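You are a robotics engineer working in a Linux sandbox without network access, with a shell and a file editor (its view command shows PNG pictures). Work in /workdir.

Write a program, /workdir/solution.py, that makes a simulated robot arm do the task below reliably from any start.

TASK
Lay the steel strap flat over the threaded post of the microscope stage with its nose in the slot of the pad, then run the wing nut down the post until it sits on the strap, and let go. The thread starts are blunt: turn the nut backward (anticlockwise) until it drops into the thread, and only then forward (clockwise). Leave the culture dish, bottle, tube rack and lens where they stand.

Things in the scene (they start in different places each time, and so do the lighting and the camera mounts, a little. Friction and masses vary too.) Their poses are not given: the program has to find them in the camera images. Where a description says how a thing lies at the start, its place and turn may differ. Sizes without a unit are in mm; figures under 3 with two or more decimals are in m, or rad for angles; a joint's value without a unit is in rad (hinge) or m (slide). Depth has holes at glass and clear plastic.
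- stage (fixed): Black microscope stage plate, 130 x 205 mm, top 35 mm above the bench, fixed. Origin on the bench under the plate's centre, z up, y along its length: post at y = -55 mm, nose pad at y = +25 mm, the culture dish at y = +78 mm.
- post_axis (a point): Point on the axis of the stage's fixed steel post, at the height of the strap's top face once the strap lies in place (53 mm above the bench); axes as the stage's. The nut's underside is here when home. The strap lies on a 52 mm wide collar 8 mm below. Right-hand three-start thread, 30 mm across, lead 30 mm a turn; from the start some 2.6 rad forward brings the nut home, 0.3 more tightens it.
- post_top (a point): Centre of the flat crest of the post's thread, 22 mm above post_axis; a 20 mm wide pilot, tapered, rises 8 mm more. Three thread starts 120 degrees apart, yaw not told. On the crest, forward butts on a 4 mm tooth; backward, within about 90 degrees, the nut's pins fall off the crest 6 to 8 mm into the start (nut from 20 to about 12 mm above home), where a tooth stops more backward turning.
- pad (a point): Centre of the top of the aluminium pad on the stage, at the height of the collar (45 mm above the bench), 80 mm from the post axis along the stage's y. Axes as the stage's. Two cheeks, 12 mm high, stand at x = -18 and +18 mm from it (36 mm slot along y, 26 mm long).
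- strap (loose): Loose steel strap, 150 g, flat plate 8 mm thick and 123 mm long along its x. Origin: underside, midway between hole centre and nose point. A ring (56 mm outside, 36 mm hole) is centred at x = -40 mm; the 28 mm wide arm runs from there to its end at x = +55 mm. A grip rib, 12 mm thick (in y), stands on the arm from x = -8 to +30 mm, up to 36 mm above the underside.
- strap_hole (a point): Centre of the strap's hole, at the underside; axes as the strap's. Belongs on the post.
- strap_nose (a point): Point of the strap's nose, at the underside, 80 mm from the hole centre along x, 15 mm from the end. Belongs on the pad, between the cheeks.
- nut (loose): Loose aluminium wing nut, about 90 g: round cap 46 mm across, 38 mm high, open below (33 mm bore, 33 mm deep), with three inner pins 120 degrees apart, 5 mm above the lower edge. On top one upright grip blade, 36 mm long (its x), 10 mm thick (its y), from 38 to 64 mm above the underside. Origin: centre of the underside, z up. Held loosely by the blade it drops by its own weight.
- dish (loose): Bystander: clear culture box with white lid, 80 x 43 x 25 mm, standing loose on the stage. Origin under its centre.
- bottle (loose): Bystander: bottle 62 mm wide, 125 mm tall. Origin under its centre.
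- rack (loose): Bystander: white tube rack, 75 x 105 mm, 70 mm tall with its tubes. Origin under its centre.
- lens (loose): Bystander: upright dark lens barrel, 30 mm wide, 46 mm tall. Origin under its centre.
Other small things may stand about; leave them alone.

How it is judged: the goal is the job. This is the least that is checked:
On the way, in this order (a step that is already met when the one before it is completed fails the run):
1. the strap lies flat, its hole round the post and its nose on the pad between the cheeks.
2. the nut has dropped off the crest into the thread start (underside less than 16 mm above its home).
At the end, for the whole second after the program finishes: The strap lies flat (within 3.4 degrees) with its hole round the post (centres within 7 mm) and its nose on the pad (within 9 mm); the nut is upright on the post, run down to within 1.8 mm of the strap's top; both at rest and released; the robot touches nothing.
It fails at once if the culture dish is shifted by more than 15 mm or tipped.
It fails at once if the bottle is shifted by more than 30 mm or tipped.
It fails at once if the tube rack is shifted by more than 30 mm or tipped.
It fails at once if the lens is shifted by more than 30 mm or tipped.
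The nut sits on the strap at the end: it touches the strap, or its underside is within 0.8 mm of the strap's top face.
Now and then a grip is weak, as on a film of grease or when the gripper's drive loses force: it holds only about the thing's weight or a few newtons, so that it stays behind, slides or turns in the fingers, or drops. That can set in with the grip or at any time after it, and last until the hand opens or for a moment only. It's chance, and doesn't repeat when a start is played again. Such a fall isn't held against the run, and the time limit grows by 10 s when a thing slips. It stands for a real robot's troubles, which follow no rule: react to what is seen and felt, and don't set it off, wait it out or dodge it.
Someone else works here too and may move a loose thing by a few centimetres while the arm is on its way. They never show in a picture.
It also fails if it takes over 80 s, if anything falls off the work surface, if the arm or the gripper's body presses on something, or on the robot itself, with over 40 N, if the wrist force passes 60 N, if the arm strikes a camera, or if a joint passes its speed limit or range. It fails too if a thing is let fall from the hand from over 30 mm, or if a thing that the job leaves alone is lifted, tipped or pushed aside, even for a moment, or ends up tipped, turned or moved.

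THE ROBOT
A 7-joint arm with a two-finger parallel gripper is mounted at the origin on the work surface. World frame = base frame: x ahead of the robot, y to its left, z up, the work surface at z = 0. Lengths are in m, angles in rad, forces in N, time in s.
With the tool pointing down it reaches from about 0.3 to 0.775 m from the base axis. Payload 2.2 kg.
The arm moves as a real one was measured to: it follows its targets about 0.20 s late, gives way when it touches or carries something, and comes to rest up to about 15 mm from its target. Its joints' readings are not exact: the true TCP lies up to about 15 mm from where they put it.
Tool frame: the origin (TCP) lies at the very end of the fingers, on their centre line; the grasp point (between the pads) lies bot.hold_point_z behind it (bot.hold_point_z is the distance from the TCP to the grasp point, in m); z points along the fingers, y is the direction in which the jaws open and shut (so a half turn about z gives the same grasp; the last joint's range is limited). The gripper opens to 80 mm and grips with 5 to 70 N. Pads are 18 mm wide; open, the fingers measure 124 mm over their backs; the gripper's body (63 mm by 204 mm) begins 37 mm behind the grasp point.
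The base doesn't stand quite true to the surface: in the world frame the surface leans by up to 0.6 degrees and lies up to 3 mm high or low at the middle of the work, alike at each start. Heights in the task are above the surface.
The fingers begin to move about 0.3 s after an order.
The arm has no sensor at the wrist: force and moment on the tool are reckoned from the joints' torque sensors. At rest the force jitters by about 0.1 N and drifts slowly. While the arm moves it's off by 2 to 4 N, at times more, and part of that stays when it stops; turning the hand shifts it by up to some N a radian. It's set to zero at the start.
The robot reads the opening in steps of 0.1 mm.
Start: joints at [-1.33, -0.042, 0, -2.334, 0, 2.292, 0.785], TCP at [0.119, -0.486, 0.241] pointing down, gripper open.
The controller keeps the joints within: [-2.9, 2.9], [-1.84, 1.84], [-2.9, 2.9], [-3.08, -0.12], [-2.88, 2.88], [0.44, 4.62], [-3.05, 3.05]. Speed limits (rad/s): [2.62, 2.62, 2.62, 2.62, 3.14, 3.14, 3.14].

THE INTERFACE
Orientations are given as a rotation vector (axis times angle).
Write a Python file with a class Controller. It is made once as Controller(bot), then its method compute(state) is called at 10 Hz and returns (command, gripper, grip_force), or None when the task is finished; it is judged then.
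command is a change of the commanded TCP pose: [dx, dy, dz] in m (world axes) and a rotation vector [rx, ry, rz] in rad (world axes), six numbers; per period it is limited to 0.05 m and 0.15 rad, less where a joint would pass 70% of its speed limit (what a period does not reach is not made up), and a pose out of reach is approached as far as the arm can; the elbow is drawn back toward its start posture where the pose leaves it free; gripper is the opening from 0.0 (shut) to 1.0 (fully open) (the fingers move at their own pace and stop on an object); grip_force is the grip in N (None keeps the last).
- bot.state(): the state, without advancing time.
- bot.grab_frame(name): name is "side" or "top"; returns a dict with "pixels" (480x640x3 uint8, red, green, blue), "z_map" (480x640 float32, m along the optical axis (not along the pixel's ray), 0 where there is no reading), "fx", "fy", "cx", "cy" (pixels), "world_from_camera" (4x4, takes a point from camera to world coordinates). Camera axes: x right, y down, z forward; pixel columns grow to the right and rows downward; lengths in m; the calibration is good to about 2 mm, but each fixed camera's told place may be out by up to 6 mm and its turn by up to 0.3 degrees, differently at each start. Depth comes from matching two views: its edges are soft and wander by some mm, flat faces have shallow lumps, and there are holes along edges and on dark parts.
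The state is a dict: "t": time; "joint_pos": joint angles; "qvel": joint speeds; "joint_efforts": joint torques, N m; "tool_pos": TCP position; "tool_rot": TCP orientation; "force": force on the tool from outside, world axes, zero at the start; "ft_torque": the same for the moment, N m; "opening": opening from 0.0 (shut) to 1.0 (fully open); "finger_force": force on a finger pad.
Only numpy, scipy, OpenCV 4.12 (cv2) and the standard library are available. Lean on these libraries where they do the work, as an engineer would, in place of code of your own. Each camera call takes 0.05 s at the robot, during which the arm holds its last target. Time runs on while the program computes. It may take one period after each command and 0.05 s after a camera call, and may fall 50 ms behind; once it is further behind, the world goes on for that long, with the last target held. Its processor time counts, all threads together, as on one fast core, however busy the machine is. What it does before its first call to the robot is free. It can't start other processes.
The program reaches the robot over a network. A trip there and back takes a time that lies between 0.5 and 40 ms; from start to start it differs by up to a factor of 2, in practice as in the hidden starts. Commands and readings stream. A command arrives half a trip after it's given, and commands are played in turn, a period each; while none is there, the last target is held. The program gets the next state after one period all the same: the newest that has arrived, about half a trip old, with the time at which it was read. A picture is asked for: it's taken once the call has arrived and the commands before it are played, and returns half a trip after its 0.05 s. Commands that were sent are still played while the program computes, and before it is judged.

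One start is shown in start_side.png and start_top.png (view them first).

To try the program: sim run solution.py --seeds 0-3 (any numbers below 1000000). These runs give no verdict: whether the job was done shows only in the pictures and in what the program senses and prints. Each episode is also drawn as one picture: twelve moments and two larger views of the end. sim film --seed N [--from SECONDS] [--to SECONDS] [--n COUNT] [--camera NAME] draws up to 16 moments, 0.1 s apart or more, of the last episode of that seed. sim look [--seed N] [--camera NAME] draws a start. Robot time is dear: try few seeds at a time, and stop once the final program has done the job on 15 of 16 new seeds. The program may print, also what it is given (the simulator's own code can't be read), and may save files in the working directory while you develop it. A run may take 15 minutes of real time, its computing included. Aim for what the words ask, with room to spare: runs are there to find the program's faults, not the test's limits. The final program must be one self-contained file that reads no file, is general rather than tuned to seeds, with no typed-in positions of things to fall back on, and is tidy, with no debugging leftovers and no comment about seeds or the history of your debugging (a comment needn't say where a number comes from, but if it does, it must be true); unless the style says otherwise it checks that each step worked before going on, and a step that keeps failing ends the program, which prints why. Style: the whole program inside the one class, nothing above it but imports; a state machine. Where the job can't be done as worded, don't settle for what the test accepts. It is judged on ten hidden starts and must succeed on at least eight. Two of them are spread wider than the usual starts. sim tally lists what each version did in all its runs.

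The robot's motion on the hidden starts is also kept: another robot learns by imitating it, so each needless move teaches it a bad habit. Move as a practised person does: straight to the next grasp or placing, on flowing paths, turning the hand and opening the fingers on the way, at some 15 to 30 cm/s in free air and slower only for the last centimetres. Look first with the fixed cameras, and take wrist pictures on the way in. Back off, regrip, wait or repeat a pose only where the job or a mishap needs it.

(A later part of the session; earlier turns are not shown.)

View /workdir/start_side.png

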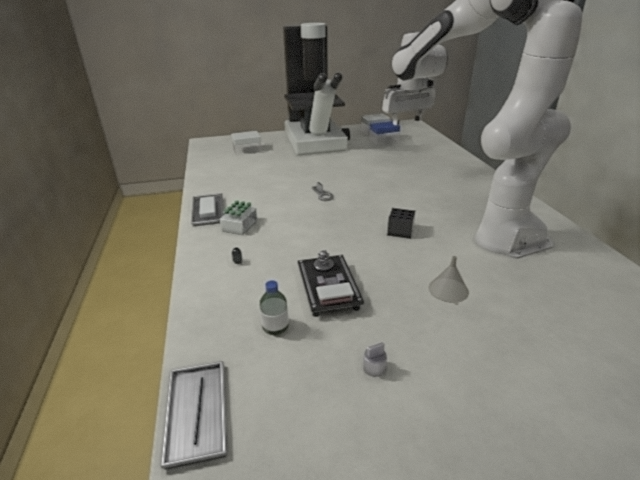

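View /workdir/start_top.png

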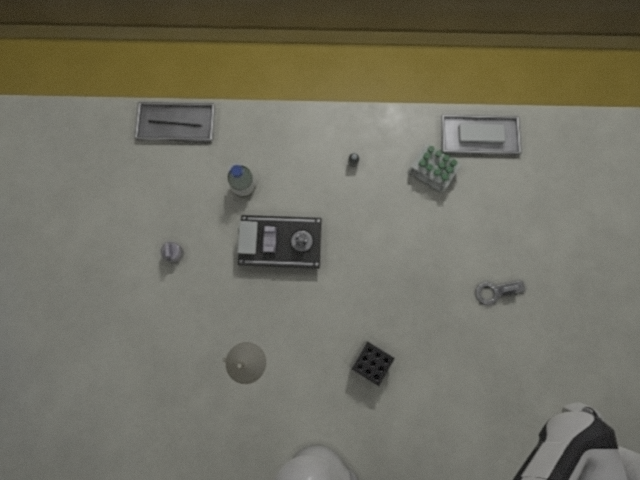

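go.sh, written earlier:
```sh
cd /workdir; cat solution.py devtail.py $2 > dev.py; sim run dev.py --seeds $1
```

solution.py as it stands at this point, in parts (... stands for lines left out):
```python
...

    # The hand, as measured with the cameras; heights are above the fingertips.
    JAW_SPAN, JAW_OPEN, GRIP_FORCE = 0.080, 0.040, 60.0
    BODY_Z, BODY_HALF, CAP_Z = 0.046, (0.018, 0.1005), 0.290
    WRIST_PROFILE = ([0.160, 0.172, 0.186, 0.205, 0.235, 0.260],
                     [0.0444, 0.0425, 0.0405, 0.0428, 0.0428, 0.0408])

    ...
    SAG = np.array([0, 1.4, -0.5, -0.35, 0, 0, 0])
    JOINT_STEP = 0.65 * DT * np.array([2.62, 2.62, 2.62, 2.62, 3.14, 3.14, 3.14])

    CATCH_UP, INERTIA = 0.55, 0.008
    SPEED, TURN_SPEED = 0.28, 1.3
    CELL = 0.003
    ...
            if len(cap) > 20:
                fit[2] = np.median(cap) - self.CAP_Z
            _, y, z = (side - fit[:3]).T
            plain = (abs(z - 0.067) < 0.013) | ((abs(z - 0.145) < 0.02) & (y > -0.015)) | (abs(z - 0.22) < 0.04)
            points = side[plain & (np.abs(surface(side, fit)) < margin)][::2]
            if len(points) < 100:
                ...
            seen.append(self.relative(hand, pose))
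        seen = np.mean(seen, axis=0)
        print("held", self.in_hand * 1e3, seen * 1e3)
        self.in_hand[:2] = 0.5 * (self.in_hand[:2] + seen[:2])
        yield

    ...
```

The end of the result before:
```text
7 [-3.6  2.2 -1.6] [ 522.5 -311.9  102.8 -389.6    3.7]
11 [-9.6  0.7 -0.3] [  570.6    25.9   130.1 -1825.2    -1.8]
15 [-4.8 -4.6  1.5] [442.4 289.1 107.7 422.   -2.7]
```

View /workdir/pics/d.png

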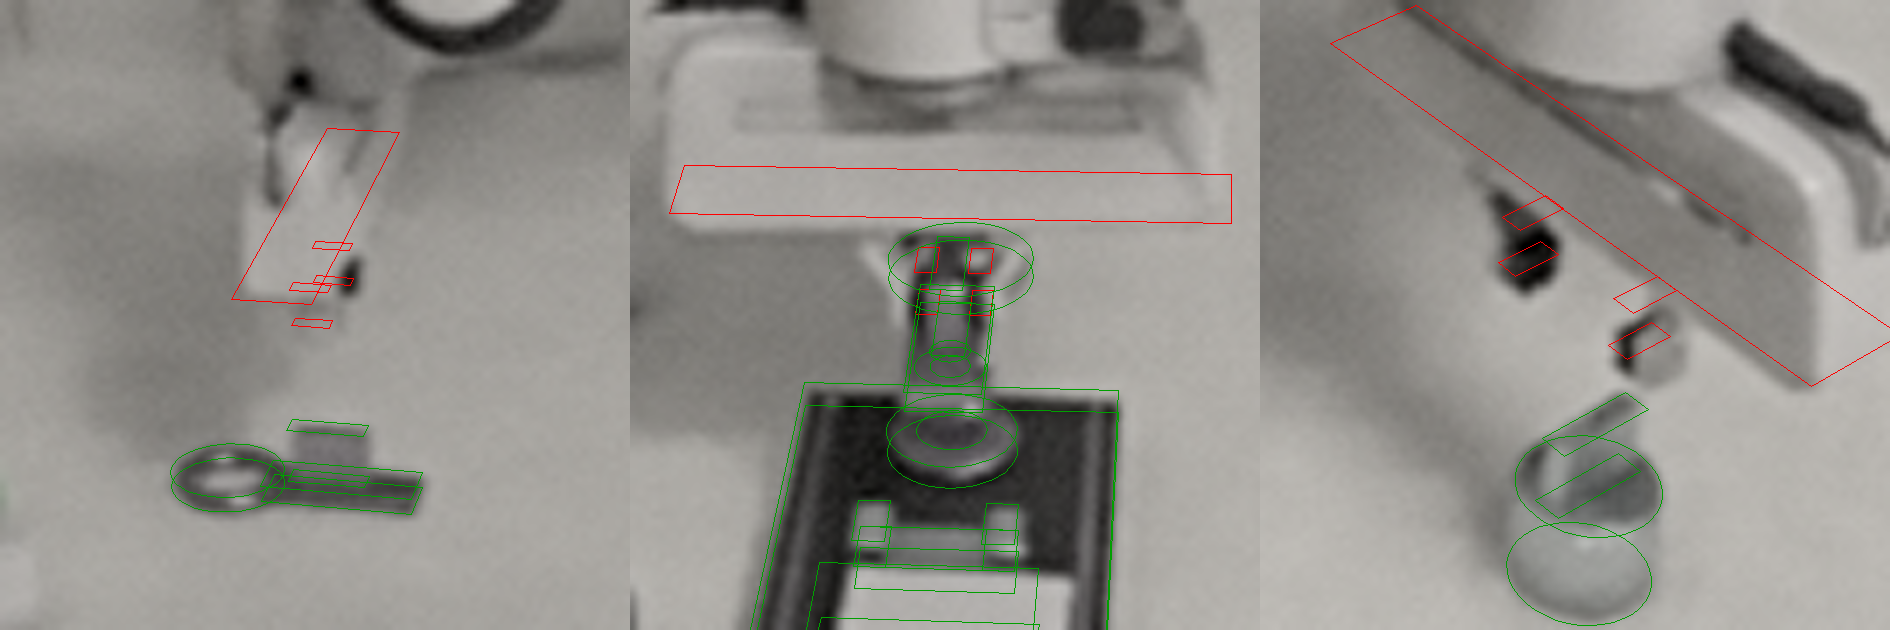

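```bash
cd /workdir; python3 - <<'E'
s=open('solution.py').read()
s=s.replace("(0.018, 0.1005), 0.290","(0.018, 0.1005), 0.298").replace("[0.160, 0.172, 0.186, 0.205, 0.235, 0.260]","[0.165, 0.177, 0.191, 0.210, 0.240, 0.265]")
s=s.replace("(abs(z - 0.067) < 0.013) | ((abs(z - 0.145) < 0.02) & (y > -0.015)) | (abs(z - 0.22) < 0.04)","(abs(z - 0.071) < 0.013) | ((abs(z - 0.15) < 0.02) & (y > -0.015)) | (abs(z - 0.225) < 0.04)")
s=s.replace("self.in_hand[:2] = 0.5 * (self.in_hand[:2] + seen[:2])","self.in_hand[:2] = 0.5 * (self.in_hand[0] + seen[0]), seen[1]").replace("0.55, 0.008","0.48, 0.008")
open('solution.py','w').write(s)
E
bash go.sh 5; python3 tr.py 120335 6 99 | grep -v reach | awk '!/carry/ || NR%4==0'
```

```text
seed 5: ran (44.48 s, 1.3 s of it while the program computed)
  peaks (forces smoothed over 0.04 s; joint_speed as a share of its limit): {'wrist_N': 8.4, 'joint_speed': 0.5}
  printed:
    reloc 0.9276045 0.014084507042253521 [ 0.7  1.   0.1 -6.9  0. ]
    held [   5.5    0.   -17.1 3141.6    0.9] [   4.7    1.2  -17.5 3141.6    0.8]
    16.6 s: the strap does not go over the post; trying again.
    held [   5.1    1.2  -17.1 3141.6    0.9] [   5.3    0.3  -18.1 3141.6    0.9]
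    25.4 s: the strap does not go over the post; trying again.
    held [   5.2    0.3  -17.1 3141.6    0.9] [   3.9    0.7  -18.7 3141.6    0.8]
    34.2 s: the strap does not go over the post; trying again.
    held [   4.6    0.7  -17.1 3141.6    0.9] [   4.1   -2.4  -19.2 3141.3    0.9]
    Giving up: the strap does not go over the post.
    id 120335
seed 5 drawn, picture: /workdir/pics/film_14_5.png
1 run
6.0 grasp pos [ 526. -314.   17.] yaw -0.39 q7 0.71 e [-0.3 -0.4 -0.4  0.7  3.5] F [ 0.2 -4.6 -0.4] T [-141.   -5.   21.] g 27.7 0 0
6.1 grasp pos [ 527. -313.   17.] yaw -0.39 q7 0.71 e [ 0.1 -0.2 -0.2  0.8  2.7] F [ 0.  -4.5 -0.4] T [-144.   -3.   22.] g 17.8 0 0
6.2 grasp pos [ 527. -313.   17.] yaw -0.39 q7 0.70 e [ 0.5 -0.3  0.1  0.8  0.9] F [ 0.1 -4.8 -1.2] T [-146.   -3.   22.] g 11.5 60 0
6.3 carry pos [ 527. -313.   17.] yaw -0.39 q7 0.70 e [ 0.5 -0.2  0.   0.8  0.9] F [-0.3 -4.5 -0.4] T [-146.    6.   24.] g 11.5 60 0
6.7 carry pos [ 529. -315.   32.] yaw -0.39 q7 0.69 e [ 2.8 -1.8  4.2 -0.2 -1.9] F [-0.5 -4.6 -2.5] T [-139.   11.   29.] g 11.5 60 0
7.1 carry pos [ 536. -305.  110.] yaw -0.44 q7 0.74 e [  9.    2.   14.  -23.3  -0.5] F [-1.4 -5.2 -2.3] T [-150.   32.   35.] g 11.5 60 0
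7.5 carry pos [ 551. -209.  152.] yaw -0.80 q7 1.23 e [ 12.4  25.3   1.6 -69.8   1.1] F [-1.1 -1.5 -1.1] T [-40.  29.  13.] g 11.5 60 0
7.9 carry pos [ 561. -103.  153.] yaw -1.24 q7 1.85 e [  7.   28.7  -3.3 -77.9   3. ] F [ 0.5 -1.  -1.2] T [-21. -18. -17.] g 11.5 60 0
8.3 carry pos [569.  -1. 154.] yaw -1.66 q7 2.45 e [  0.2  26.7  -3.1 -67.    0.5] F [ 2.   0.5 -0.5] T [  6. -90. -35.] g 11.5 60 0
8.7 carry pos [572.  27. 145.] yaw -1.80 q7 2.65 e [-4.9  4.1 -6.1  1.7 -3.5] F [ 3.1 -0.2 -0.9] T [  -1. -113.  -30.] g 11.5 60 0
9.4 carry pos [572.  23. 132.] yaw -1.82 q7 2.66 e [-5.1 -4.6 -3.   4.9 -2.8] F [ 2.8 -0.5  0.6] T [   2. -129.  -28.] g 11.5 60 0
9.7 lower hole [ -3.5  -2.4 112. ] yaw -1.82 q7 2.67 e [-0.5  0.1 -4.8  3.9 -3.8] F [ 3.1 -0.5  0.5] T [   2. -139.  -33.] g 11.5 60 0
9.8 lower hole [ -3.6  -2.  111.6] yaw -1.82 q7 2.67 e [-0.5  0.5 -3.2  3.7 -3.9] F [ 3.4 -0.5  0.8] T [  -1. -145.  -37.] g 11.5 60 0
9.9 lower hole [ -3.5  -2.  111.6] yaw -1.82 q7 2.67 e [-0.4  0.4 -3.1  3.  -3.8] F [ 3.3 -0.5  0.7] T [   2. -141.  -34.] g 11.5 60 0
10.0 lower hole [ -2.9  -2.1 110.6] yaw -1.83 q7 2.67 e [-0.   0.2 -2.8  2.7 -3.1] F [ 3.4 -0.6  0.4] T [  -7. -137.  -36.] g 11.5 60 0
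10.1 lower hole [ -2.6  -2.  107.3] yaw -1.83 q7 2.67 e [-0.2 -0.1 -3.1  2.5 -2.9] F [ 3.8 -0.9 -0.1] T [ -12. -143.  -40.] g 11.5 60 0
10.2 lower hole [ -2.4  -1.6 102.8] yaw -1.83 q7 2.67 e [-0.6 -0.1 -3.8  2.4 -3.4] F [ 4.  -0.4 -1.4] T [  -8. -130.  -35.] g 11.5 60 0
10.3 lower hole [-1.9 -0.9 98.2] yaw -1.82 q7 2.67 e [-0.8  0.1 -4.1  2.9 -3.6] F [ 3.5 -0.5 -1.5] T [ -14. -121.  -39.] g 11.5 60 0
10.4 lower hole [-1.4 -0.8 94.6] yaw -1.83 q7 2.67 e [-0.9 -0.3 -4.3  2.8 -3.4] F [ 4.1 -0.8 -1. ] T [ -22. -137.  -44.] g 11.5 60 0
10.5 lower hole [-1.2 -0.8 91. ] yaw -1.83 q7 2.67 e [-1.  -0.5 -4.6  2.8 -3. ] F [ 3.3  0.1 -1. ] T [  11. -117.  -22.] g 11.5 60 0
10.6 lower hole [-1.2 -0.8 87.7] yaw -1.83 q7 2.67 e [-1.2 -0.6 -4.8  2.7 -2.8] F [ 3.4  0.2 -1.4] T [  11. -110.  -21.] g 11.5 60 0
10.7 lower hole [-1.2 -0.9 84.7] yaw -1.83 q7 2.67 e [-1.2 -0.8 -4.7  2.4 -2.6] F [ 3.4 -0.3 -1.3] T [  -3. -115.  -30.] g 11.5 60 0
10.8 lower hole [-1.1 -1.1 81.9] yaw -1.83 q7 2.67 e [-1.1 -1.  -4.4  2.2 -2.3] F [ 3.6 -0.3 -0.5] T [  -0. -126.  -33.] g 11.5 60 0
10.9 lower hole [-0.8 -1.  79.3] yaw -1.83 q7 2.67 e [-0.9 -0.9 -4.   2.2 -2. ] F [3.1 0.2 0.1] T [  15. -124.  -23.] g 11.5 60 0
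11.0 lower hole [-0.5 -0.8 76.6] yaw -1.83 q7 2.67 e [-0.6 -0.7 -3.7  2.4 -1.7] F [ 3.3 -0.4 -0.1] T [  -5. -126.  -32.] g 11.5 60 0
11.1 lower hole [-0.4 -0.6 73.8] yaw -1.83 q7 2.67 e [-0.5 -0.6 -3.5  2.8 -2.1] F [ 3.4 -0.5 -0.1] T [  -5. -134.  -36.] g 11.5 60 0
11.2 lower hole [-0.3 -0.4 70.9] yaw -1.82 q7 2.67 e [-0.5 -0.4 -3.5  3.2 -2.2] F [ 3.5 -0.4 -0.8] T [ -12. -121.  -37.] g 11.5 60 0
11.3 lower hole [-0.4 -0.4 67.8] yaw -1.82 q7 2.67 e [-0.6 -0.4 -3.5  3.  -1.9] F [ 3.7 -0.6 -0.8] T [ -17. -129.  -42.] g 11.5 60 0
11.4 lower hole [-0.6 -0.4 64.8] yaw -1.82 q7 2.67 e [-0.7 -0.4 -3.5  3.  -1.7] F [ 4.2 -0.3 -1.8] T [ -12. -131.  -41.] g 11.5 60 0
11.5 lower hole [-0.6 -0.6 61.9] yaw -1.83 q7 2.67 e [-0.7 -0.5 -3.4  2.8 -1.6] F [ 3.5 -0.1 -1.3] T [  -4. -118.  -32.] g 11.5 60 0
11.6 lower hole [-0.5 -0.5 59.1] yaw -1.83 q7 2.67 e [-0.6 -0.4 -3.2  2.9 -1.4] F [ 3.6  0.2 -1.4] T [   2. -117.  -29.] g 11.5 60 0
11.7 lower hole [-0.3 -0.4 56.2] yaw -1.82 q7 2.67 e [-0.4 -0.4 -3.1  3.1 -1.6] F [ 3.1  0.4 -0.8] T [  16. -111.  -19.] g 11.5 60 0
11.8 lower hole [-0.1 -0.5 53.3] yaw -1.83 q7 2.67 e [-0.2 -0.5 -3.   2.8 -1.6] F [ 2.  -0.1 -1.1] T [  1. -72. -17.] g 11.5 60 0
11.9 lower hole [ 0.3 -0.6 50.6] yaw -1.83 q7 2.67 e [ 0.2 -0.5 -2.7  2.7 -1.3] F [0.6 0.6 3.6] T [-20. -29. -26.] g 11.5 60 0
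12.0 lower hole [ 1.  -0.4 50.7] yaw -1.83 q7 2.67 e [ 0.9 -0.4  0.4  2.3 -0.9] F [0.4 0.6 3.1] T [-15. -19. -27.] g 11.5 60 1
12.1 lower hole [ 1.1 -0.3 50.5] yaw -1.83 q7 2.67 e [ 1.  -0.2  3.2  2.2 -1. ] F [0.5 0.5 4.3] T [-29. -19. -28.] g 11.5 60 1
12.2 lower hole [ 1.2 -0.1 50.1] yaw -1.83 q7 2.67 e [ 1.1 -0.1  5.8  1.7 -1.4] F [-0.   0.3  6.2] T [-46.  -4. -35.] g 11.5 60 1
12.3 lower hole [ 1.4  0.1 49.8] yaw -1.83 q7 2.67 e [ 1.3  0.1  8.5  2.1 -1.6] F [-0.4  0.5  7.9] T [-51.   4. -35.] g 11.5 60 1
12.4 lower hole [ 2.3  0.1 50.7] yaw -1.83 q7 2.67 e [ 2.2  0.1 12.4  2.1 -1.3] F [-2.9  2.1  2.6] T [  9.  65. -38.] g 11.5 60 1
12.5 lower hole [ 2.2  0.6 51.2] yaw -1.83 q7 2.67 e [ 1.2  0.7  8.7  2.3 -1.8] F [1.4 0.3 0.7] T [-15. -32. -35.] g 11.5 60 1
12.6 lower hole [ 2.2  1.2 50.3] yaw -1.82 q7 2.67 e [ 0.7  0.8  5.7  3.3 -1.7] F [ 1.  -0.9  4.7] T [-71. -20. -26.] g 11.5 60 1
12.7 lower hole [ 2.3  1.2 50.6] yaw -1.83 q7 2.67 e [ 1.1 -0.   4.5  1.6 -1.5] F [ 1.  -0.6  3.8] T [-53. -32. -29.] g 11.5 60 1
12.8 lower hole [ 2.3  1.2 50.6] yaw -1.83 q7 2.67 e [ 1.7 -0.6  3.5  1.4 -1.6] F [ 1.  -0.7  3.8] T [-55. -29. -28.] g 11.5 60 1
12.9 lower hole [ 2.3  1.2 50.6] yaw -1.83 q7 2.67 e [ 2.7 -0.8  3.5  1.4 -1.6] F [ 0.9 -0.4  3.3] T [-44. -30. -28.] g 11.5 60 1
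13.0 lower hole [ 2.3  1.  50.8] yaw -1.83 q7 2.67 e [ 3.7 -0.5  3.4  0.5 -1.1] F [1.6 0.7 3.2] T [-18. -47. -28.] g 11.5 60 1
13.1 lower hole [ 2.2  0.9 50.7] yaw -1.83 q7 2.67 e [ 4.4  0.3  3.3 -1.6 -0. ] F [1.5 1.4 3.7] T [ -8. -40. -30.] g 11.5 60 1
13.2 lower hole [ 2.3  0.8 50.8] yaw -1.83 q7 2.67 e [ 4.7  1.4  3.3 -3.4  0.9] F [0.4 1.7 3.4] T [ -5. -11. -37.] g 11.5 60 1
13.3 lower hole [ 2.4  0.7 50.8] yaw -1.83 q7 2.67 e [ 4.2  2.4  3.3 -4.3  1.4] F [-0.4  1.5  2.9] T [ -6.   4. -42.] g 11.5 60 1
13.4 lower hole [ 2.4  0.6 51.1] yaw -1.83 q7 2.67 e [ 3.1  3.1  3.5 -4.3  0.9] F [0.1 0.5 1.3] T [-21. -11. -44.] g 11.5 60 1
13.5 lower hole [ 2.4  0.7 51.3] yaw -1.83 q7 2.67 e [ 1.6  3.1  3.6 -4.1  0.1] F [ 0.3 -0.5 -0.1] T [-34.  -8. -42.] g 11.5 60 1
13.6 lower hole [ 2.6  1.2 51.2] yaw -1.83 q7 2.67 e [ 0.5  2.9  3.4 -2.9 -0.7] F [ 0.8 -0.8  0. ] T [-47. -15. -38.] g 11.5 60 1
13.7 lower hole [ 2.8  2.2 51.3] yaw -1.83 q7 2.67 e [-0.1  2.5  3.2 -0.6 -2.1] F [ 2.2 -1.5 -0.2] T [-62. -56. -38.] g 11.5 60 1
13.8 lower hole [ 2.8  3.2 51.3] yaw -1.83 q7 2.67 e [ 0.1  2.   3.   1.4 -2.4] F [ 2.3 -1.5 -0.4] T [-67. -53. -42.] g 11.5 60 1
13.9 lower hole [ 3.   3.3 51.2] yaw -1.83 q7 2.67 e [ 1.2  0.7  3.   1.5 -2.1] F [ 2.5 -1.   0.1] T [-56. -58. -47.] g 11.5 60 1
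14.0 lower hole [ 2.8  3.2 51.2] yaw -1.83 q7 2.67 e [ 2.6  0.   3.   1.4 -1.3] F [ 2.9 -0.7  0.7] T [-52. -72. -41.] g 11.5 60 1
14.1 lower hole [ 2.   2.3 51.2] yaw -1.83 q7 2.67 e [ 3.7 -0.7  3.  -0.2 -0.8] F [ 2.9 -0.9  0.7] T [-54. -78. -46.] g 11.5 60 1
14.2 lower hole [ 1.5 -0.  51.1] yaw -1.83 q7 2.67 e [ 4.6 -1.7  2.9 -3.1 -0.7] F [1.9 0.8 1. ] T [ -6. -52. -38.] g 11.5 60 1
14.3 lower hole [ 1.4 -0.5 51. ] yaw -1.83 q7 2.67 e [ 5.2 -0.4  2.9 -5.5  0.6] F [0.7 2.1 1.9] T [ 18. -27. -43.] g 11.5 60 1
14.4 lower hole [ 1.4 -0.5 51. ] yaw -1.83 q7 2.67 e [ 4.7  1.5  2.9 -5.3  0.6] F [0.7 2.1 1.9] T [ 18. -25. -43.] g 11.5 60 1
14.5 lower hole [ 1.4 -0.5 51.3] yaw -1.83 q7 2.67 e [ 3.2  2.9  3.2 -5.2 -0.1] F [0.6 1.4 0.1] T [ 13. -27. -42.] g 11.5 60 1
14.6 lower hole [ 1.6 -0.4 51.4] yaw -1.83 q7 2.67 e [ 1.3  3.5  3.2 -4.8 -1.2] F [ 0.3  0.7 -0. ] T [  1. -18. -39.] g 11.5 60 1
14.7 lower hole [ 2.5  0.8 51.3] yaw -1.83 q7 2.67 e [ 0.1  4.   3.2 -2.8 -1.7] F [0.4 0.  0.1] T [-18. -15. -35.] g 11.5 60 1
14.8 lower hole [ 3.2  2.7 51.4] yaw -1.83 q7 2.67 e [-0.8  4.2  3.1  0.3 -1.7] F [ 1.9 -1.7  0.6] T [-60. -60. -40.] g 11.5 60 1
14.9 lower hole [ 3.2  4.3 51.4] yaw -1.83 q7 2.67 e [-1.1  3.5  3.   1.9 -2. ] F [ 1.9 -1.2  1.1] T [-46. -71. -32.] g 11.5 60 1
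15.0 lower hole [ 3.2  4.9 51.3] yaw -1.83 q7 2.67 e [-0.   1.9  3.   1.7 -1.6] F [ 1.5 -0.9  2. ] T [-40. -62. -35.] g 11.5 60 1
15.1 lower hole [ 3.1  4.9 51.2] yaw -1.83 q7 2.67 e [ 1.8  0.6  2.9  1.7 -0.7] F [ 1.8 -0.8  2.5] T [-42. -71. -29.] g 11.5 60 1
15.2 lower hole [ 2.1  4.1 51.4] yaw -1.83 q7 2.67 e [ 3.3 -0.3  3.1  0.5  0.1] F [ 1.9 -0.1  1.5] T [-23. -64. -23.] g 11.5 60 1
15.3 lower hole [ 0.5  1.7 51. ] yaw -1.83 q7 2.67 e [ 4.1 -1.6  2.8 -3.   0.2] F [1.  0.7 2.8] T [ -0. -49.  -9.] g 11.5 60 1
15.4 lower hole [ 0.4 -1.2 50.9] yaw -1.83 q7 2.67 e [ 5.4 -2.2  2.7 -4.8  0.4] F [-0.2  5.   3.6] T [ 99.  -3. -36.] g 11.5 60 1
15.5 lower hole [ 0.3 -1.3 50.9] yaw -1.83 q7 2.67 e [ 5.2  0.4  2.6 -5.2  0.6] F [-0.4  3.2  3. ] T [ 47.   1. -32.] g 11.5 60 1
15.6 lower hole [ 0.4 -1.3 51.2] yaw -1.83 q7 2.67 e [ 3.7  2.7  3.  -4.6 -0. ] F [-0.3  2.5  1.1] T [ 38. -10. -34.] g 11.5 60 1
15.7 lower hole [ 0.6 -1.2 51.4] yaw -1.83 q7 2.67 e [ 1.4  3.9  3.3 -4.4 -1.4] F [-0.6  2.1  0.1] T [ 39.  -0. -37.] g 11.5 60 1
15.8 lower hole [ 2.  -0.  51.4] yaw -1.83 q7 2.67 e [-0.1  4.8  3.3 -2.5 -2.1] F [-0.6  0.5  0.2] T [ -3.  -1. -36.] g 11.5 60 1
15.9 lower hole [ 3.1  2.1 51.2] yaw -1.83 q7 2.67 e [-1.4  5.2  3.1  1.1 -2.2] F [1.6 0.  0.8] T [-10. -45.  -9.] g 11.5 60 1
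16.0 lower hole [ 3.2  3.9 51.3] yaw -1.83 q7 2.67 e [-2.4  4.2  3.   2.8 -2.7] F [ 1.3 -0.5  0.9] T [-29. -42. -15.] g 11.5 60 1
16.1 lower hole [ 3.4  5.1 51.3] yaw -1.83 q7 2.68 e [-1.4  2.5  3.   0.9 -2.1] F [ 1.1 -1.3  0.7] T [-51. -37. -15.] g 11.5 60 1
16.2 lower hole [ 3.3  5.1 51.1] yaw -1.83 q7 2.68 e [ 0.5  0.4  2.9  0.2 -1.2] F [ 1.6 -0.6  1.9] T [-41. -43. -20.] g 11.5 60 1
16.3 lower hole [ 2.5  4.8 51.3] yaw -1.83 q7 2.68 e [ 2.6 -0.7  3.2 -0.3 -0.1] F [ 2.5 -0.2  0.6] T [-31. -61. -24.] g 11.5 60 0
16.4 lower hole [ 2.2  4.4 51.5] yaw -1.83 q7 2.68 e [ 5.2 -0.2  3.2 -0.9  0. ] F [ 0.5 -0.5  0. ] T [-30. -30. -25.] g 11.5 60 0
16.5 lower hole [ 3.4  4.6 50.9] yaw -1.83 q7 2.68 e [ 3.4 -0.3  4.1 -0.7  0.3] F [2.6 0.1 2.9] T [-38. -66. -27.] g 11.5 60 0
16.8 carry pos [580.  33.  67.] yaw -1.83 q7 2.68 e [ 1.  -0.4 11.1 -0.6  0.9] F [ 1.1 -1.2  6. ] T [-81. -40. -38.] g 11.5 60 1
17.2 carry pos [579.  30. 105.] yaw -1.83 q7 2.67 e [ 0.4 -2.5  7.9 -6.3 -2.4] F [ 2.8 -0.7 -1.6] T [-17. -93. -32.] g 11.5 60 1
17.6 carry pos [579.  27. 151.] yaw -1.83 q7 2.67 e [ 2.6 -1.8  2.8 -6.6  0.3] F [ 2.6 -1.2 -1.9] T [-41. -64. -36.] g 11.5 60 1
18.1 carry pos [576.  27. 134.] yaw -1.83 q7 2.67 e [ 0.5 -1.3 -5.1 -4.  -2.6] F [ 2.9 -1.1 -2.6] T [-39. -75. -40.] g 11.5 60 1
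18.6 lower hole [  0.8  -1.6 111.2] yaw -1.83 q7 2.67 e [ 0.1 -1.3 -4.4 -4.1 -2.3] F [ 2.6 -0.6 -1.5] T [-17. -86. -31.] g 11.5 60 1
18.7 lower hole [  0.8  -1.6 110.9] yaw -1.83 q7 2.67 e [ 0.1 -1.3 -2.9 -4.  -2.3] F [ 2.3 -0.7 -1.1] T [-22. -77. -29.] g 11.5 60 1
18.8 lower hole [  0.8  -1.6 110.9] yaw -1.83 q7 2.67 e [ 0.2 -1.3 -2.7 -4.  -2.2] F [ 2.5 -0.7 -1.1] T [-22. -81. -31.] g 11.5 60 1
18.9 lower hole [  0.6  -1.6 109.6] yaw -1.83 q7 2.67 e [-0.  -1.3 -2.8 -4.  -1.7] F [ 2.5 -0.8 -0.8] T [-23. -87. -32.] g 11.5 60 1
19.0 lower hole [ -0.   -1.6 106.1] yaw -1.83 q7 2.67 e [-0.5 -1.4 -3.5 -4.  -1.6] F [ 2.2 -0.6 -0.6] T [-11. -87. -27.] g 11.5 60 1
19.1 lower hole [ -0.5  -1.6 101.6] yaw -1.83 q7 2.67 e [-0.8 -1.4 -4.4 -4.  -1.6] F [ 1.9 -0.8 -0.6] T [-18. -81. -31.] g 11.5 60 1
19.2 lower hole [-0.8 -1.6 97.1] yaw -1.83 q7 2.67 e [-0.9 -1.5 -4.7 -4.  -1.7] F [ 1.6 -0.2 -0.5] T [  4. -75. -16.] g 11.5 60 0
19.3 lower hole [-0.8 -1.6 93.7] yaw -1.83 q7 2.67 e [-0.8 -1.5 -4.9 -3.9 -1.8] F [1.5 0.1 0.1] T [ 16. -80.  -7.] g 11.5 60 0
19.4 lower hole [-0.7 -1.5 90.5] yaw -1.83 q7 2.67 e [-0.6 -1.5 -5.  -4.  -1.5] F [ 2.7  0.3 -0.7] T [  16. -104.  -16.] g 11.5 60 0
19.5 lower hole [-0.6 -1.4 87.5] yaw -1.83 q7 2.67 e [-0.5 -1.4 -4.9 -3.8 -1.3] F [ 3.2 -1.1 -0.2] T [ -22. -124.  -42.] g 11.5 60 0
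19.6 lower hole [-0.5 -1.  84.6] yaw -1.83 q7 2.67 e [-0.4 -1.  -4.7 -3.1 -1.2] F [ 3.6 -1.   0.4] T [ -17. -151.  -45.] g 11.5 60 0
19.7 lower hole [-0.5 -0.4 81.9] yaw -1.83 q7 2.67 e [-0.4 -0.4 -4.4 -2.1 -1. ] F [ 3.8 -0.8  0.3] T [ -16. -154.  -45.] g 11.5 60 0
19.8 lower hole [-0.4 -0.1 79.1] yaw -1.83 q7 2.67 e [-0.4 -0.1 -4.2 -1.7 -0.8] F [ 4.4 -0.4  0.8] T [   4. -182.  -41.] g 11.5 60 0
19.9 lower hole [-0.5 -0.1 76.3] yaw -1.83 q7 2.67 e [-0.4 -0.1 -3.9 -1.7 -0.6] F [ 3.3 -0.8  0.2] T [ -15. -141.  -41.] g 11.5 60 0
20.0 lower hole [-0.5 -0.1 73.5] yaw -1.83 q7 2.67 e [-0.4 -0.1 -3.8 -1.7 -0.5] F [ 3.4 -1.1  0. ] T [ -19. -136.  -42.] g 11.5 60 0
20.1 lower hole [-0.6 -0.1 70.6] yaw -1.83 q7 2.67 e [-0.5 -0.1 -3.7 -1.8 -0.4] F [ 2.8 -1.  -0.1] T [ -16. -117.  -36.] g 11.5 60 0
20.2 lower hole [-0.6 -0.1 67.7] yaw -1.83 q7 2.67 e [-0.6 -0.1 -3.6 -1.7 -0.3] F [ 3.2 -0.3  0.2] T [   6. -135.  -29.] g 11.5 60 0
20.3 lower hole [-0.7 -0.  64.7] yaw -1.83 q7 2.67 e [-0.7 -0.1 -3.5 -1.8 -0.1] F [ 2.9 -0.7 -0.1] T [ -16. -118.  -36.] g 11.5 60 0
20.4 lower hole [-0.8 -0.  61.8] yaw -1.83 q7 2.67 e [-0.8 -0.1 -3.4 -1.7 -0. ] F [ 2.4 -0.7 -0.3] T [-17. -98. -32.] g 11.5 60 0
20.5 lower hole [-0.7  0.  59. ] yaw -1.83 q7 2.67 e [-0.7  0.  -3.3 -1.8  0.2] F [ 2.8 -0.9 -0.3] T [ -19. -109.  -37.] g 11.5 60 0
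20.6 lower hole [-0.5  0.  56.1] yaw -1.83 q7 2.67 e [-0.4  0.  -3.1 -1.8  0.2] F [ 3.7 -0.8 -0.4] T [ -15. -139.  -44.] g 11.5 60 0
20.7 lower hole [-0.2  0.1 53.3] yaw -1.83 q7 2.67 e [-0.1  0.  -3.  -1.8  0.4] F [ 3.1 -1.3 -0.5] T [ -29. -119.  -46.] g 11.5 60 0
20.8 lower hole [ 0.3  0.1 50.9] yaw -1.83 q7 2.67 e [ 0.4  0.1 -2.3 -1.8  0.8] F [ 2.  -1.3  5.3] T [-68. -93. -53.] g 11.5 60 0
20.9 lower hole [ 1.3  0.  51.3] yaw -1.83 q7 2.67 e [ 1.4 -0.   1.1 -2.   1.3] F [ 2.3 -1.8  3.5] T [-62. -96. -55.] g 11.5 60 1
< truncated lines 124-198 >
...2.67 e [ 2.9  0.4 10.7 -2.1  1.2] F [-2.5  0.4  3.7] T [-19.  24. -53.] g 11.5 60 1
30.1 lower hole [ 2.9  0.9 52.3] yaw -1.83 q7 2.67 e [ 2.   0.9  7.7 -1.3  0.6] F [0.4 0.1 2.4] T [-10. -30. -38.] g 11.5 60 1
30.2 lower hole [ 2.7  1.5 51.5] yaw -1.83 q7 2.67 e [ 1.4  1.   5.2 -0.3  0.4] F [ 1.6 -2.1  5.1] T [-90. -60. -40.] g 11.5 60 1
30.3 lower hole [ 2.8  1.5 51.6] yaw -1.83 q7 2.67 e [ 1.6  0.3  4.  -0.3  0.5] F [ 1.3 -1.6  4.4] T [-75. -55. -34.] g 11.5 60 1
30.4 lower hole [ 2.8  1.5 51.6] yaw -1.83 q7 2.67 e [ 2.3 -0.3  3.2 -0.2  0.5] F [ 1.4 -1.6  4.4] T [-73. -58. -36.] g 11.5 60 1
30.5 lower hole [ 2.9  1.5 51.7] yaw -1.83 q7 2.67 e [ 3.3 -0.5  3.2 -0.3  0.5] F [ 1.4 -0.8  4.4] T [-54. -57. -37.] g 11.5 60 1
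30.6 lower hole [ 2.9  1.2 51.8] yaw -1.83 q7 2.67 e [ 4.4 -0.3  3.3 -0.8  0.5] F [1.6 0.4 4.4] T [-22. -61. -38.] g 11.5 60 1
30.7 lower hole [ 2.9  1.1 51.8] yaw -1.83 q7 2.67 e [ 5.1  0.5  3.2 -1.   0.6] F [1.2 1.2 4.5] T [ -6. -49. -35.] g 11.5 60 1
30.8 lower hole [ 2.9  0.9 51.8] yaw -1.83 q7 2.67 e [ 5.2  1.6  3.2 -1.4  0.6] F [0.6 1.6 4.4] T [  3. -37. -38.] g 11.5 60 1
30.9 lower hole [ 3.   0.9 51.9] yaw -1.83 q7 2.67 e [ 4.7  2.7  3.2 -1.3  0.6] F [0.1 1.2 3.6] T [ -6. -24. -44.] g 11.5 60 1
31.0 lower hole [ 3.   0.9 52.1] yaw -1.83 q7 2.67 e [ 3.5  3.4  3.3 -1.3  0.1] F [0.6 0.3 1.8] T [-15. -34. -37.] g 11.5 60 1
31.1 lower hole [ 3.   0.9 52.3] yaw -1.83 q7 2.67 e [ 2.1  3.4  3.5 -1.3 -0.5] F [0.6 0.1 0.8] T [-11. -41. -35.] g 11.5 60 1
31.2 lower hole [ 3.1  1.2 52.2] yaw -1.83 q7 2.67 e [ 0.9  2.9  3.3 -0.9 -0.7] F [ 0.7 -0.6  1.5] T [-26. -43. -30.] g 11.5 60 1
31.3 lower hole [ 3.2  2.1 52.2] yaw -1.83 q7 2.67 e [ 0.3  2.5  3.2  0.8 -0.6] F [ 1.7 -1.4  1.8] T [-46. -72. -31.] g 11.5 60 1
31.4 lower hole [ 3.2  3.2 52.3] yaw -1.83 q7 2.67 e [ 0.4  2.   3.1  2.5 -0.6] F [ 1.9 -0.9  1.4] T [-41. -68. -27.] g 11.5 60 1
31.5 lower hole [ 3.4  3.5 52.2] yaw -1.82 q7 2.67 e [ 1.5  1.   3.1  2.9 -0.2] F [ 2.1 -0.7  1.8] T [-38. -65. -36.] g 11.5 60 1
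31.6 lower hole [ 3.1  3.6 52.3] yaw -1.82 q7 2.67 e [2.9 0.3 3.1 2.9 0.6] F [ 2.4 -0.8  1.3] T [-44. -75. -33.] g 11.5 60 1
31.7 lower hole [ 2.2  2.6 52.3] yaw -1.83 q7 2.67 e [ 3.8 -0.3  3.1  1.4  1. ] F [ 2.3 -0.2  1.3] T [-32. -66. -30.] g 11.5 60 1
31.8 lower hole [ 1.6  0.4 52.1] yaw -1.83 q7 2.67 e [ 4.7 -1.3  3.  -1.4  0.9] F [ 1.8 -0.4  1.6] T [-30. -65. -34.] g 11.5 60 1
31.9 lower hole [ 1.6 -0.6 52.1] yaw -1.83 q7 2.67 e [ 5.3 -0.5  2.9 -2.5  1.2] F [0.1 2.  1.9] T [ 21. -20. -44.] g 11.5 60 1
32.0 lower hole [ 1.5 -0.6 52.2] yaw -1.83 q7 2.66 e [ 4.7  1.4  2.9 -1.9  1.1] F [0.4 2.3 2.1] T [ 24. -28. -46.] g 11.5 60 1
32.1 lower hole [ 1.5 -0.6 52.4] yaw -1.83 q7 2.66 e [ 3.2  2.8  3.2 -1.7  0.4] F [0.4 1.4 0.4] T [ 14. -33. -46.] g 11.5 60 1
32.2 lower hole [ 1.8 -0.3 52.4] yaw -1.83 q7 2.66 e [ 1.4  3.6  3.2 -1.2 -0.5] F [0.5 0.4 0.7] T [  1. -39. -40.] g 11.5 60 1
32.3 lower hole [ 3.   0.8 52.4] yaw -1.83 q7 2.66 e [ 0.4  4.   3.1  0.7 -0.9] F [ 0.3 -0.9  0.5] T [-39. -25. -48.] g 11.5 60 1
32.4 lower hole [ 3.6  2.6 52.4] yaw -1.82 q7 2.66 e [-0.5  4.   3.   3.5 -0.8] F [ 1.7 -2.1  0.8] T [-69. -58. -46.] g 11.5 60 1
32.5 lower hole [ 3.5  4.  52.4] yaw -1.82 q7 2.67 e [-0.8  3.3  3.   4.2 -0.8] F [ 1.8 -2.   1.6] T [-70. -71. -45.] g 11.5 60 1
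32.6 lower hole [ 3.6  4.6 52.4] yaw -1.83 q7 2.67 e [ 0.3  1.7  3.   2.4 -0.4] F [ 1.9 -1.8  1.8] T [-71. -70. -48.] g 11.5 60 1
32.7 lower hole [ 3.4  4.7 52.3] yaw -1.83 q7 2.67 e [2.1 0.3 3.  2.1 0.6] F [ 2.4 -1.5  2. ] T [-66. -78. -44.] g 11.5 60 1
32.8 lower hole [ 2.3  4.1 52.4] yaw -1.83 q7 2.67 e [ 3.5 -0.3  3.1  1.3  1.4] F [ 2.5 -0.9  1.3] T [-51. -78. -40.] g 11.5 60 1
32.9 lower hole [ 0.6  2.1 52.1] yaw -1.83 q7 2.67 e [ 4.2 -1.2  2.8 -1.4  1.3] F [ 2.9 -0.8  1.8] T [-59. -84. -50.] g 11.5 60 1
33.0 lower hole [ 0.4 -1.  51.9] yaw -1.83 q7 2.66 e [ 5.3 -2.   2.7 -2.4  1.2] F [1.4 3.6 3.6] T [ 62. -52. -48.] g 11.5 60 1
33.1 lower hole [ 0.4 -1.4 51.9] yaw -1.83 q7 2.66 e [ 5.2  0.3  2.6 -2.9  1.4] F [0.6 2.5 3.2] T [ 28. -36. -49.] g 11.5 60 1
33.2 lower hole [ 0.4 -1.3 52.2] yaw -1.83 q7 2.66 e [ 3.6  2.6  2.9 -2.4  0.8] F [1.1 1.7 1.1] T [ 15. -51. -55.] g 11.5 60 1
33.3 lower hole [ 0.7 -1.2 52.5] yaw -1.83 q7 2.66 e [ 1.5  4.   3.3 -2.2 -0.4] F [1.1 1.4 0. ] T [ 21. -53. -50.] g 11.5 60 1
33.4 lower hole [ 2.4  0.1 52.5] yaw -1.83 q7 2.66 e [ 0.2  4.9  3.4 -0.1 -0.8] F [ 1.3 -0.1 -0.2] T [-13. -47. -42.] g 11.5 60 1
33.5 lower hole [ 3.7  2.3 52.2] yaw -1.82 q7 2.66 e [-1.   5.4  3.1  3.5 -0.7] F [ 2.9 -1.6  0.1] T [-73. -75. -48.] g 11.5 60 1
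33.6 lower hole [ 3.7  4.2 52.2] yaw -1.82 q7 2.67 e [-2.   4.5  2.9  5.1 -0.8] F [ 2.4 -1.8  0.3] T [-80. -61. -46.] g 11.5 60 1
33.7 lower hole [ 3.9  5.2 52.4] yaw -1.82 q7 2.67 e [-1.   2.6  3.   3.1 -0.3] F [ 2.6 -2.1  0.3] T [-90. -63. -55.] g 11.5 60 1
33.8 lower hole [ 3.8  5.2 52.2] yaw -1.83 q7 2.67 e [1.  0.6 3.  2.4 0.6] F [ 3.6 -1.3  1. ] T [-70. -91. -52.] g 11.5 60 1
33.9 lower hole [ 2.8  5.  52.4] yaw -1.83 q7 2.67 e [ 2.9 -0.4  3.2  2.   1.5] F [ 3.7 -0.9  0.7] T [-52. -99. -46.] g 11.5 60 0
34.0 lower hole [ 2.5  4.7 52.5] yaw -1.83 q7 2.67 e [5.4 0.2 3.3 1.6 1.7] F [ 1.8 -1.   0.7] T [-41. -82. -44.] g 11.5 60 0
34.1 lower hole [ 3.9  5.  52. ] yaw -1.83 q7 2.67 e [3.5 0.1 4.1 1.9 2. ] F [3.4 0.3 3.3] T [ -32. -102.  -26.] g 11.5 60 0
34.4 carry pos [580.  32.  69.] yaw -1.83 q7 2.67 e [ 1.  -0.2 11.1  2.   2.5] F [ 2.3 -0.8  5.2] T [-70. -68. -39.] g 11.5 60 1
34.8 carry pos [580.  30. 105.] yaw -1.83 q7 2.67 e [ 0.6 -2.2  7.9 -2.4 -1.9] F [ 2.5 -0.6 -1.4] T [-12. -88. -29.] g 11.5 60 1
35.2 carry pos [579.  27. 151.] yaw -1.83 q7 2.67 e [ 2.8 -1.2  2.8 -3.2 -0. ] F [ 2.6 -0.7 -1.5] T [-27. -64. -32.] g 11.5 60 1
35.8 carry pos [577.  27. 134.] yaw -1.83 q7 2.66 e [ 0.6 -0.8 -4.8 -1.8 -3. ] F [ 2.1 -0.2 -0.8] T [  4. -83. -16.] g 11.5 60 1
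36.2 lower hole [  0.7  -0.7 110.1] yaw -1.83 q7 2.66 e [ 0.  -0.8 -4.5 -1.8 -2.8] F [ 3.1  0.7 -1. ] T [  28. -113.  -10.] g 11.5 60 1
36.3 lower hole [  0.6  -0.6 109.8] yaw -1.83 q7 2.66 e [-0.  -0.8 -2.9 -1.8 -2.8] F [ 3.4  1.1 -0.7] T [  36. -117.   -6.] g 11.5 60 1
36.4 lower hole [  0.7  -0.6 109.8] yaw -1.83 q7 2.66 e [ 0.  -0.7 -2.7 -1.8 -2.7] F [ 3.2  1.  -0.7] T [  34. -117.   -7.] g 11.5 60 1
36.5 lower hole [  0.5  -0.7 108.6] yaw -1.83 q7 2.66 e [-0.1 -0.8 -2.7 -1.8 -2.4] F [ 3.7  0.1 -0.7] T [   8. -119.  -23.] g 11.5 60 1
36.6 lower hole [ -0.1  -0.6 105.4] yaw -1.83 q7 2.66 e [-0.6 -0.7 -3.3 -1.8 -2.2] F [ 3.3  0.5 -1.5] T [  16. -105.  -17.] g 11.5 60 1
36.7 lower hole [ -0.5  -0.6 101.2] yaw -1.83 q7 2.66 e [-0.9 -0.7 -4.1 -1.8 -2.2] F [ 3.  -0.1 -0.9] T [   2. -112.  -24.] g 11.5 60 1
36.8 lower hole [-0.8 -0.6 96.9] yaw -1.83 q7 2.66 e [-1.  -0.7 -4.5 -1.8 -2.4] F [ 2.5 -0.4 -1.3] T [-10. -88. -28.] g 11.5 60 0
36.9 lower hole [-0.8 -0.7 93.7] yaw -1.83 q7 2.66 e [-0.9 -0.7 -4.7 -1.8 -2.4] F [ 2.2 -0.9 -1.3] T [-25. -72. -33.] g 11.5 60 0
37.0 lower hole [-0.7 -0.6 90.5] yaw -1.83 q7 2.66 e [-0.7 -0.6 -4.8 -1.8 -2.1] F [ 2.2 -1.3 -1.6] T [-41. -70. -39.] g 11.5 60 0
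37.1 lower hole [-0.6 -0.6 87.6] yaw -1.83 q7 2.66 e [-0.5 -0.6 -4.8 -1.8 -2. ] F [ 2.3 -0.2 -2. ] T [ -9. -65. -21.] g 11.5 60 0
37.2 lower hole [-0.5 -0.5 84.8] yaw -1.83 q7 2.66 e [-0.5 -0.5 -4.6 -1.7 -1.8] F [ 1.8 -0.4 -1.3] T [-13. -60. -22.] g 11.5 60 0
37.3 lower hole [-0.2 -0.5 82.7] yaw -1.83 q7 2.66 e [-0.1 -0.5 -3.6 -1.8 -1.2] F [ 2.   0.4 -1. ] T [  5. -64. -18.] g 11.5 60 0
37.4 lower hole [ 0.1 -0.5 80.5] yaw -1.83 q7 2.66 e [ 0.2 -0.5 -2.8 -1.7 -0.7] F [ 1.7  0.  -0.6] T [  3. -66. -19.] g 11.5 60 0
37.5 lower hole [ 0.3 -0.3 77.7] yaw -1.83 q7 2.66 e [ 0.3 -0.4 -2.6 -1.6 -0.3] F [ 3.  -0.8 -0.5] T [ -29. -100.  -53.] g 11.5 60 0
37.6 lower hole [ 0.2 -0.1 74.5] yaw -1.83 q7 2.66 e [ 0.3 -0.1 -2.7 -1.2 -0.1] F [ 2.9 -0.4 -1.1] T [-18. -85. -46.] g 11.5 60 0
37.7 lower hole [ 0.   0.1 71.4] yaw -1.83 q7 2.66 e [ 0.1  0.1 -2.9 -1.  -0. ] F [ 3.5 -0.1 -1.1] T [ -10. -108.  -45.] g 11.5 60 0
37.8 lower hole [-0.1  0.2 68.2] yaw -1.83 q7 2.66 e [-0.1  0.2 -3.  -0.9 -0. ] F [ 3.7  0.3 -1.4] T [  -0. -110.  -42.] g 11.5 60 0
37.9 lower hole [-0.2  0.2 65.2] yaw -1.83 q7 2.66 e [-0.2  0.2 -3.1 -0.8  0.1] F [ 3.7  0.2 -1. ] T [   1. -124.  -40.] g 11.5 60 0
38.0 lower hole [-0.2  0.2 62.2] yaw -1.83 q7 2.66 e [-0.2  0.2 -3.  -0.8  0.1] F [ 3.6  0.2 -1.1] T [   6. -119.  -26.] g 11.5 60 0
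38.1 lower hole [-0.4  0.3 59.1] yaw -1.83 q7 2.66 e [-0.3  0.3 -3.1 -0.7 -0.1] F [ 3.4  1.  -0.6] T [  31. -121.  -21.] g 11.5 60 0
38.2 lower hole [-0.   0.3 56.3] yaw -1.83 q7 2.66 e [-0.   0.3 -2.9 -0.8  0. ] F [ 2.6  0.5 -0.5] T [ 17. -97. -22.] g 11.5 60 0
38.3 lower hole [ 0.   0.3 53.3] yaw -1.83 q7 2.66 e [ 0.1  0.3 -3.  -0.8 -0.1] F [ 2.7 -0.4 -1.2] T [-10. -87. -29.] g 11.5 60 0
38.4 lower hole [ 0.3  0.3 50.7] yaw -1.83 q7 2.66 e [ 0.3  0.3 -2.5 -0.9  0. ] F [ 1.6 -0.1  4.1] T [-57. -50. -46.] g 11.5 60 0
38.5 lower hole [ 1.2  0.2 51.1] yaw -1.83 q7 2.66 e [ 1.2  0.2  0.9 -1.   0.5] F [ 2.1 -1.1  2.2] T [-55. -64. -40.] g 11.5 60 1
38.6 lower hole [ 1.5  0.3 50.7] yaw -1.83 q7 2.66 e [ 1.5  0.2  3.4 -1.   0.9] F [ 1.5 -0.6  4.6] T [-68. -35. -48.] g 11.5 60 1
38.7 lower hole [ 1.8  0.3 50.4] yaw -1.83 q7 2.66 e [ 1.8  0.2  6.2 -1.1  1.4] F [ 1.1 -0.7  6. ] T [-78. -23. -48.] g 11.5 60 1
38.8 lower hole [ 2.   0.2 50.1] yaw -1.83 q7 2.66 e [ 2.1  0.2  8.9 -1.1  1.7] F [ 0.6 -0.5  7.6] T [-83. -10. -53.] g 11.5 60 1
38.9 lower hole [ 3.3  0.4 51.1] yaw -1.83 q7 2.66 e [ 3.3  0.3 13.  -1.   2.4] F [-0.9  0.7  2.1] T [-28.  11. -57.] g 11.5 60 1
39.0 lower hole [ 3.3  0.9 51.6] yaw -1.83 q7 2.66 e [ 2.4  0.9  9.  -0.2  1.6] F [1.8 0.  0.6] T [-18. -41. -34.] g 11.5 60 1
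39.1 lower hole [ 3.2  1.7 50.5] yaw -1.83 q7 2.66 e [1.8 1.1 5.7 1.2 1.5] F [ 2.3 -2.   5.5] T [-101.  -66.  -41.] g 11.5 60 1
39.2 lower hole [ 3.4  1.6 50.9] yaw -1.83 q7 2.66 e [2.2 0.4 4.5 1.1 1.6] F [ 2.2 -1.3  3.9] T [-73. -67. -39.] g 11.5 60 1
39.3 lower hole [ 3.4  1.7 50.8] yaw -1.83 q7 2.66 e [ 2.8 -0.1  3.4  1.3  1.6] F [ 2.1 -1.4  3.9] T [-75. -63. -38.] g 11.5 60 1
39.4 lower hole [ 3.4  1.6 50.9] yaw -1.83 q7 2.66 e [ 3.8 -0.3  3.5  1.2  1.6] F [ 2.3 -1.   3.6] T [-66. -64. -39.] g 11.5 60 1
39.5 lower hole [ 3.4  1.4 51.1] yaw -1.83 q7 2.66 e [ 4.8 -0.1  3.4  0.7  1.6] F [ 2.6 -0.1  3.1] T [-43. -76. -39.] g 11.5 60 1
39.6 lower hole [ 3.4  0.9 51.1] yaw -1.83 q7 2.66 e [ 5.5  0.3  3.3 -0.1  1.6] F [1.7 0.9 3.5] T [-17. -50. -44.] g 11.5 60 1
39.7 lower hole [ 3.4  0.8 51.1] yaw -1.83 q7 2.66 e [ 5.6  1.4  3.3 -0.3  1.6] F [1.3 1.4 3.4] T [ -6. -39. -45.] g 11.5 60 1
39.8 lower hole [ 3.4  0.8 51.1] yaw -1.83 q7 2.66 e [ 5.   2.6  3.2 -0.3  1.6] F [1.  1.1 2.7] T [-14. -37. -43.] g 11.5 60 1
39.9 lower hole [ 3.4  0.8 51.4] yaw -1.83 q7 2.66 e [ 3.9  3.2  3.4 -0.3  1. ] F [ 1.2 -0.1  1.3] T [-33. -46. -44.] g 11.5 60 1
40.0 lower hole [ 3.4  0.7 51.6] yaw -1.83 q7 2.66 e [ 2.5  3.2  3.5 -0.4  0.4] F [ 1.2 -0.7  0.4] T [-30. -48. -43.] g 11.5 60 1
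40.1 lower hole [ 3.6  1.2 51.5] yaw -1.83 q7 2.66 e [1.4 2.9 3.3 0.4 0.2] F [ 1.6 -1.4  0.9] T [-56. -57. -46.] g 11.5 60 1
40.2 lower hole [ 3.7  2.2 51.4] yaw -1.83 q7 2.66 e [0.7 2.5 3.1 2.2 0.3] F [ 2.2 -2.   1.2] T [-70. -72. -44.] g 11.5 60 1
40.3 lower hole [ 3.7  3.4 51.4] yaw -1.82 q7 2.67 e [0.8 2.2 3.  3.8 0.3] F [ 2.2 -1.8  1.8] T [-66. -81. -42.] g 11.5 60 1
40.4 lower hole [ 3.7  3.8 51.4] yaw -1.82 q7 2.67 e [1.8 1.2 3.  4.  0.5] F [ 2.5 -1.3  2.6] T [-56. -84. -45.] g 11.5 60 1
40.5 lower hole [ 3.4  3.7 51.5] yaw -1.82 q7 2.67 e [3.1 0.5 3.1 3.9 1.2] F [ 3.1 -1.1  2.1] T [-53. -99. -42.] g 11.5 60 1
40.6 lower hole [ 2.3  2.9 51.4] yaw -1.83 q7 2.67 e [ 3.8 -0.   3.1  2.6  1.6] F [ 3.1 -0.3  2.6] T [ -30. -112.  -38.] g 11.5 60 1
40.7 lower hole [ 1.6  0.8 51.3] yaw -1.83 q7 2.66 e [ 4.6 -0.9  3.  -0.3  1.4] F [ 2.2 -0.1  2.6] T [-17. -90. -29.] g 11.5 60 1
40.8 lower hole [ 1.6 -0.9 51.3] yaw -1.83 q7 2.66 e [ 5.2 -0.8  2.9 -1.5  1.4] F [0.4 2.1 3.3] T [ 32. -47. -45.] g 11.5 60 1
40.9 lower hole [ 1.5 -0.9 51.3] yaw -1.83 q7 2.66 e [ 4.6  1.2  2.9 -0.9  1.3] F [0.7 2.1 3.6] T [ 33. -58. -44.] g 11.5 60 1
41.0 lower hole [ 1.5 -0.9 51.6] yaw -1.83 q7 2.66 e [ 3.1  2.6  3.1 -0.7  0.7] F [0.7 1.1 1.9] T [ 18. -66. -45.] g 11.5 60 1
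41.1 lower hole [ 1.9 -0.5 51.6] yaw -1.83 q7 2.66 e [ 1.4  3.4  3.1 -0.  -0.2] F [1.  0.1 2.4] T [ -0. -83. -47.] g 11.5 60 1
41.2 lower hole [ 3.4  0.7 51.6] yaw -1.83 q7 2.66 e [ 0.8  3.9  3.2  1.8 -0.2] F [ 1.9 -0.4  1.9] T [-10. -97. -41.] g 11.5 60 1
41.3 lower hole [ 4.   2.5 51.5] yaw -1.82 q7 2.66 e [-0.1  4.   3.   4.5 -0.1] F [ 2.8 -1.2  2.4] T [ -35. -120.  -36.] g 11.5 60 1
41.4 lower hole [ 3.9  4.  51.5] yaw -1.82 q7 2.66 e [-0.5  3.3  3.   5.  -0.1] F [ 2.8 -1.1  3.4] T [ -34. -123.  -34.] g 11.5 60 1
41.5 lower hole [ 3.9  4.7 51.5] yaw -1.82 q7 2.67 e [0.5 1.8 2.9 3.3 0.1] F [ 3.3 -1.1  3. ] T [ -41. -126.  -40.] g 11.5 60 1
41.6 lower hole [ 3.6  4.7 51.5] yaw -1.82 q7 2.67 e [2.3 0.4 3.  3.1 1.1] F [ 4.  -0.5  2.8] T [ -34. -132.  -36.] g 11.5 60 1
41.7 lower hole [ 2.3  4.2 51.5] yaw -1.83 q7 2.67 e [ 3.4 -0.3  3.1  2.2  1.6] F [ 3.6 -0.1  3.1] T [ -15. -137.  -33.] g 11.5 60 1
41.8 lower hole [ 0.5  2.2 51.3] yaw -1.83 q7 2.67 e [ 4.  -1.1  2.8 -0.5  1.6] F [3.2 0.5 3.6] T [  -7. -123.  -31.] g 11.5 60 1
41.9 lower hole [ 0.3 -0.9 51.1] yaw -1.83 q7 2.66 e [ 5.1 -1.9  2.7 -1.4  1.4] F [3.3 1.8 4. ] T [  31. -118.  -22.] g 11.5 60 1
42.0 lower hole [ 0.5 -1.5 51.2] yaw -1.83 q7 2.66 e [ 5.2  0.2  2.7 -0.7  1.7] F [1.6 3.3 3.2] T [ 66. -80. -32.] g 11.5 60 1
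42.1 lower hole [ 0.5 -1.4 51.4] yaw -1.83 q7 2.66 e [ 3.7  2.5  3.  -0.3  1.2] F [1.1 2.6 1.8] T [ 51. -69. -32.] g 11.5 60 1
42.2 lower hole [ 0.9 -1.3 51.5] yaw -1.83 q7 2.66 e [ 1.5  3.9  3.2 -0.1 -0. ] F [0.5 1.8 2. ] T [ 40. -60. -34.] g 11.5 60 1
42.3 lower hole [ 2.5 -0.1 51.6] yaw -1.83 q7 2.66 e [ 0.2  4.8  3.4  2.  -0.5] F [ 0.9 -0.1  1.1] T [ -8. -61. -37.] g 11.5 60 1
42.4 lower hole [ 4.   2.1 51.3] yaw -1.82 q7 2.66 e [-0.7  5.2  3.   5.1 -0.2] F [ 1.9 -1.4  1.9] T [-57. -66. -30.] g 11.5 60 1
42.5 lower hole [ 4.   3.9 51.3] yaw -1.82 q7 2.66 e [-1.7  4.3  2.9  6.  -0.3] F [ 1.5 -1.8  2.3] T [-71. -60. -35.] g 11.5 60 1
42.6 lower hole [ 4.1  5.  51.4] yaw -1.82 q7 2.67 e [-0.8  2.5  2.9  4.   0. ] F [ 1.3 -1.9  2.5] T [-76. -49. -37.] g 11.5 60 1
42.7 lower hole [ 4.   5.1 51.4] yaw -1.82 q7 2.67 e [1.1 0.5 3.  3.2 0.9] F [ 1.9 -0.8  2.8] T [-48. -62. -26.] g 11.5 60 1
42.8 lower hole [ 2.9  4.9 51.5] yaw -1.82 q7 2.67 e [ 2.9 -0.5  3.3  3.   1.7] F [ 2.1 -0.3  2.1] T [-30. -69. -23.] g 11.5 60 0
42.9 lower hole [ 2.5  4.7 51.7] yaw -1.83 q7 2.67 e [5.3 0.2 3.4 2.6 1.9] F [ 0.2 -1.1  0.7] T [-49. -26. -34.] g 11.5 60 0
43.0 lower hole [ 3.9  4.9 51.1] yaw -1.82 q7 2.67 e [3.4 0.1 4.2 2.9 2.2] F [ 1.6 -0.2  3. ] T [-54. -30. -21.] g 11.5 60 0
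43.1 None hole [ 3.7  4.9 50.8] yaw -1.82 q7 2.67 e [ 1.5 -0.1  6.2  2.9  2.1] F [ 1.3 -0.7  4.4] T [-67. -27. -26.] g 11.5 60 1
```

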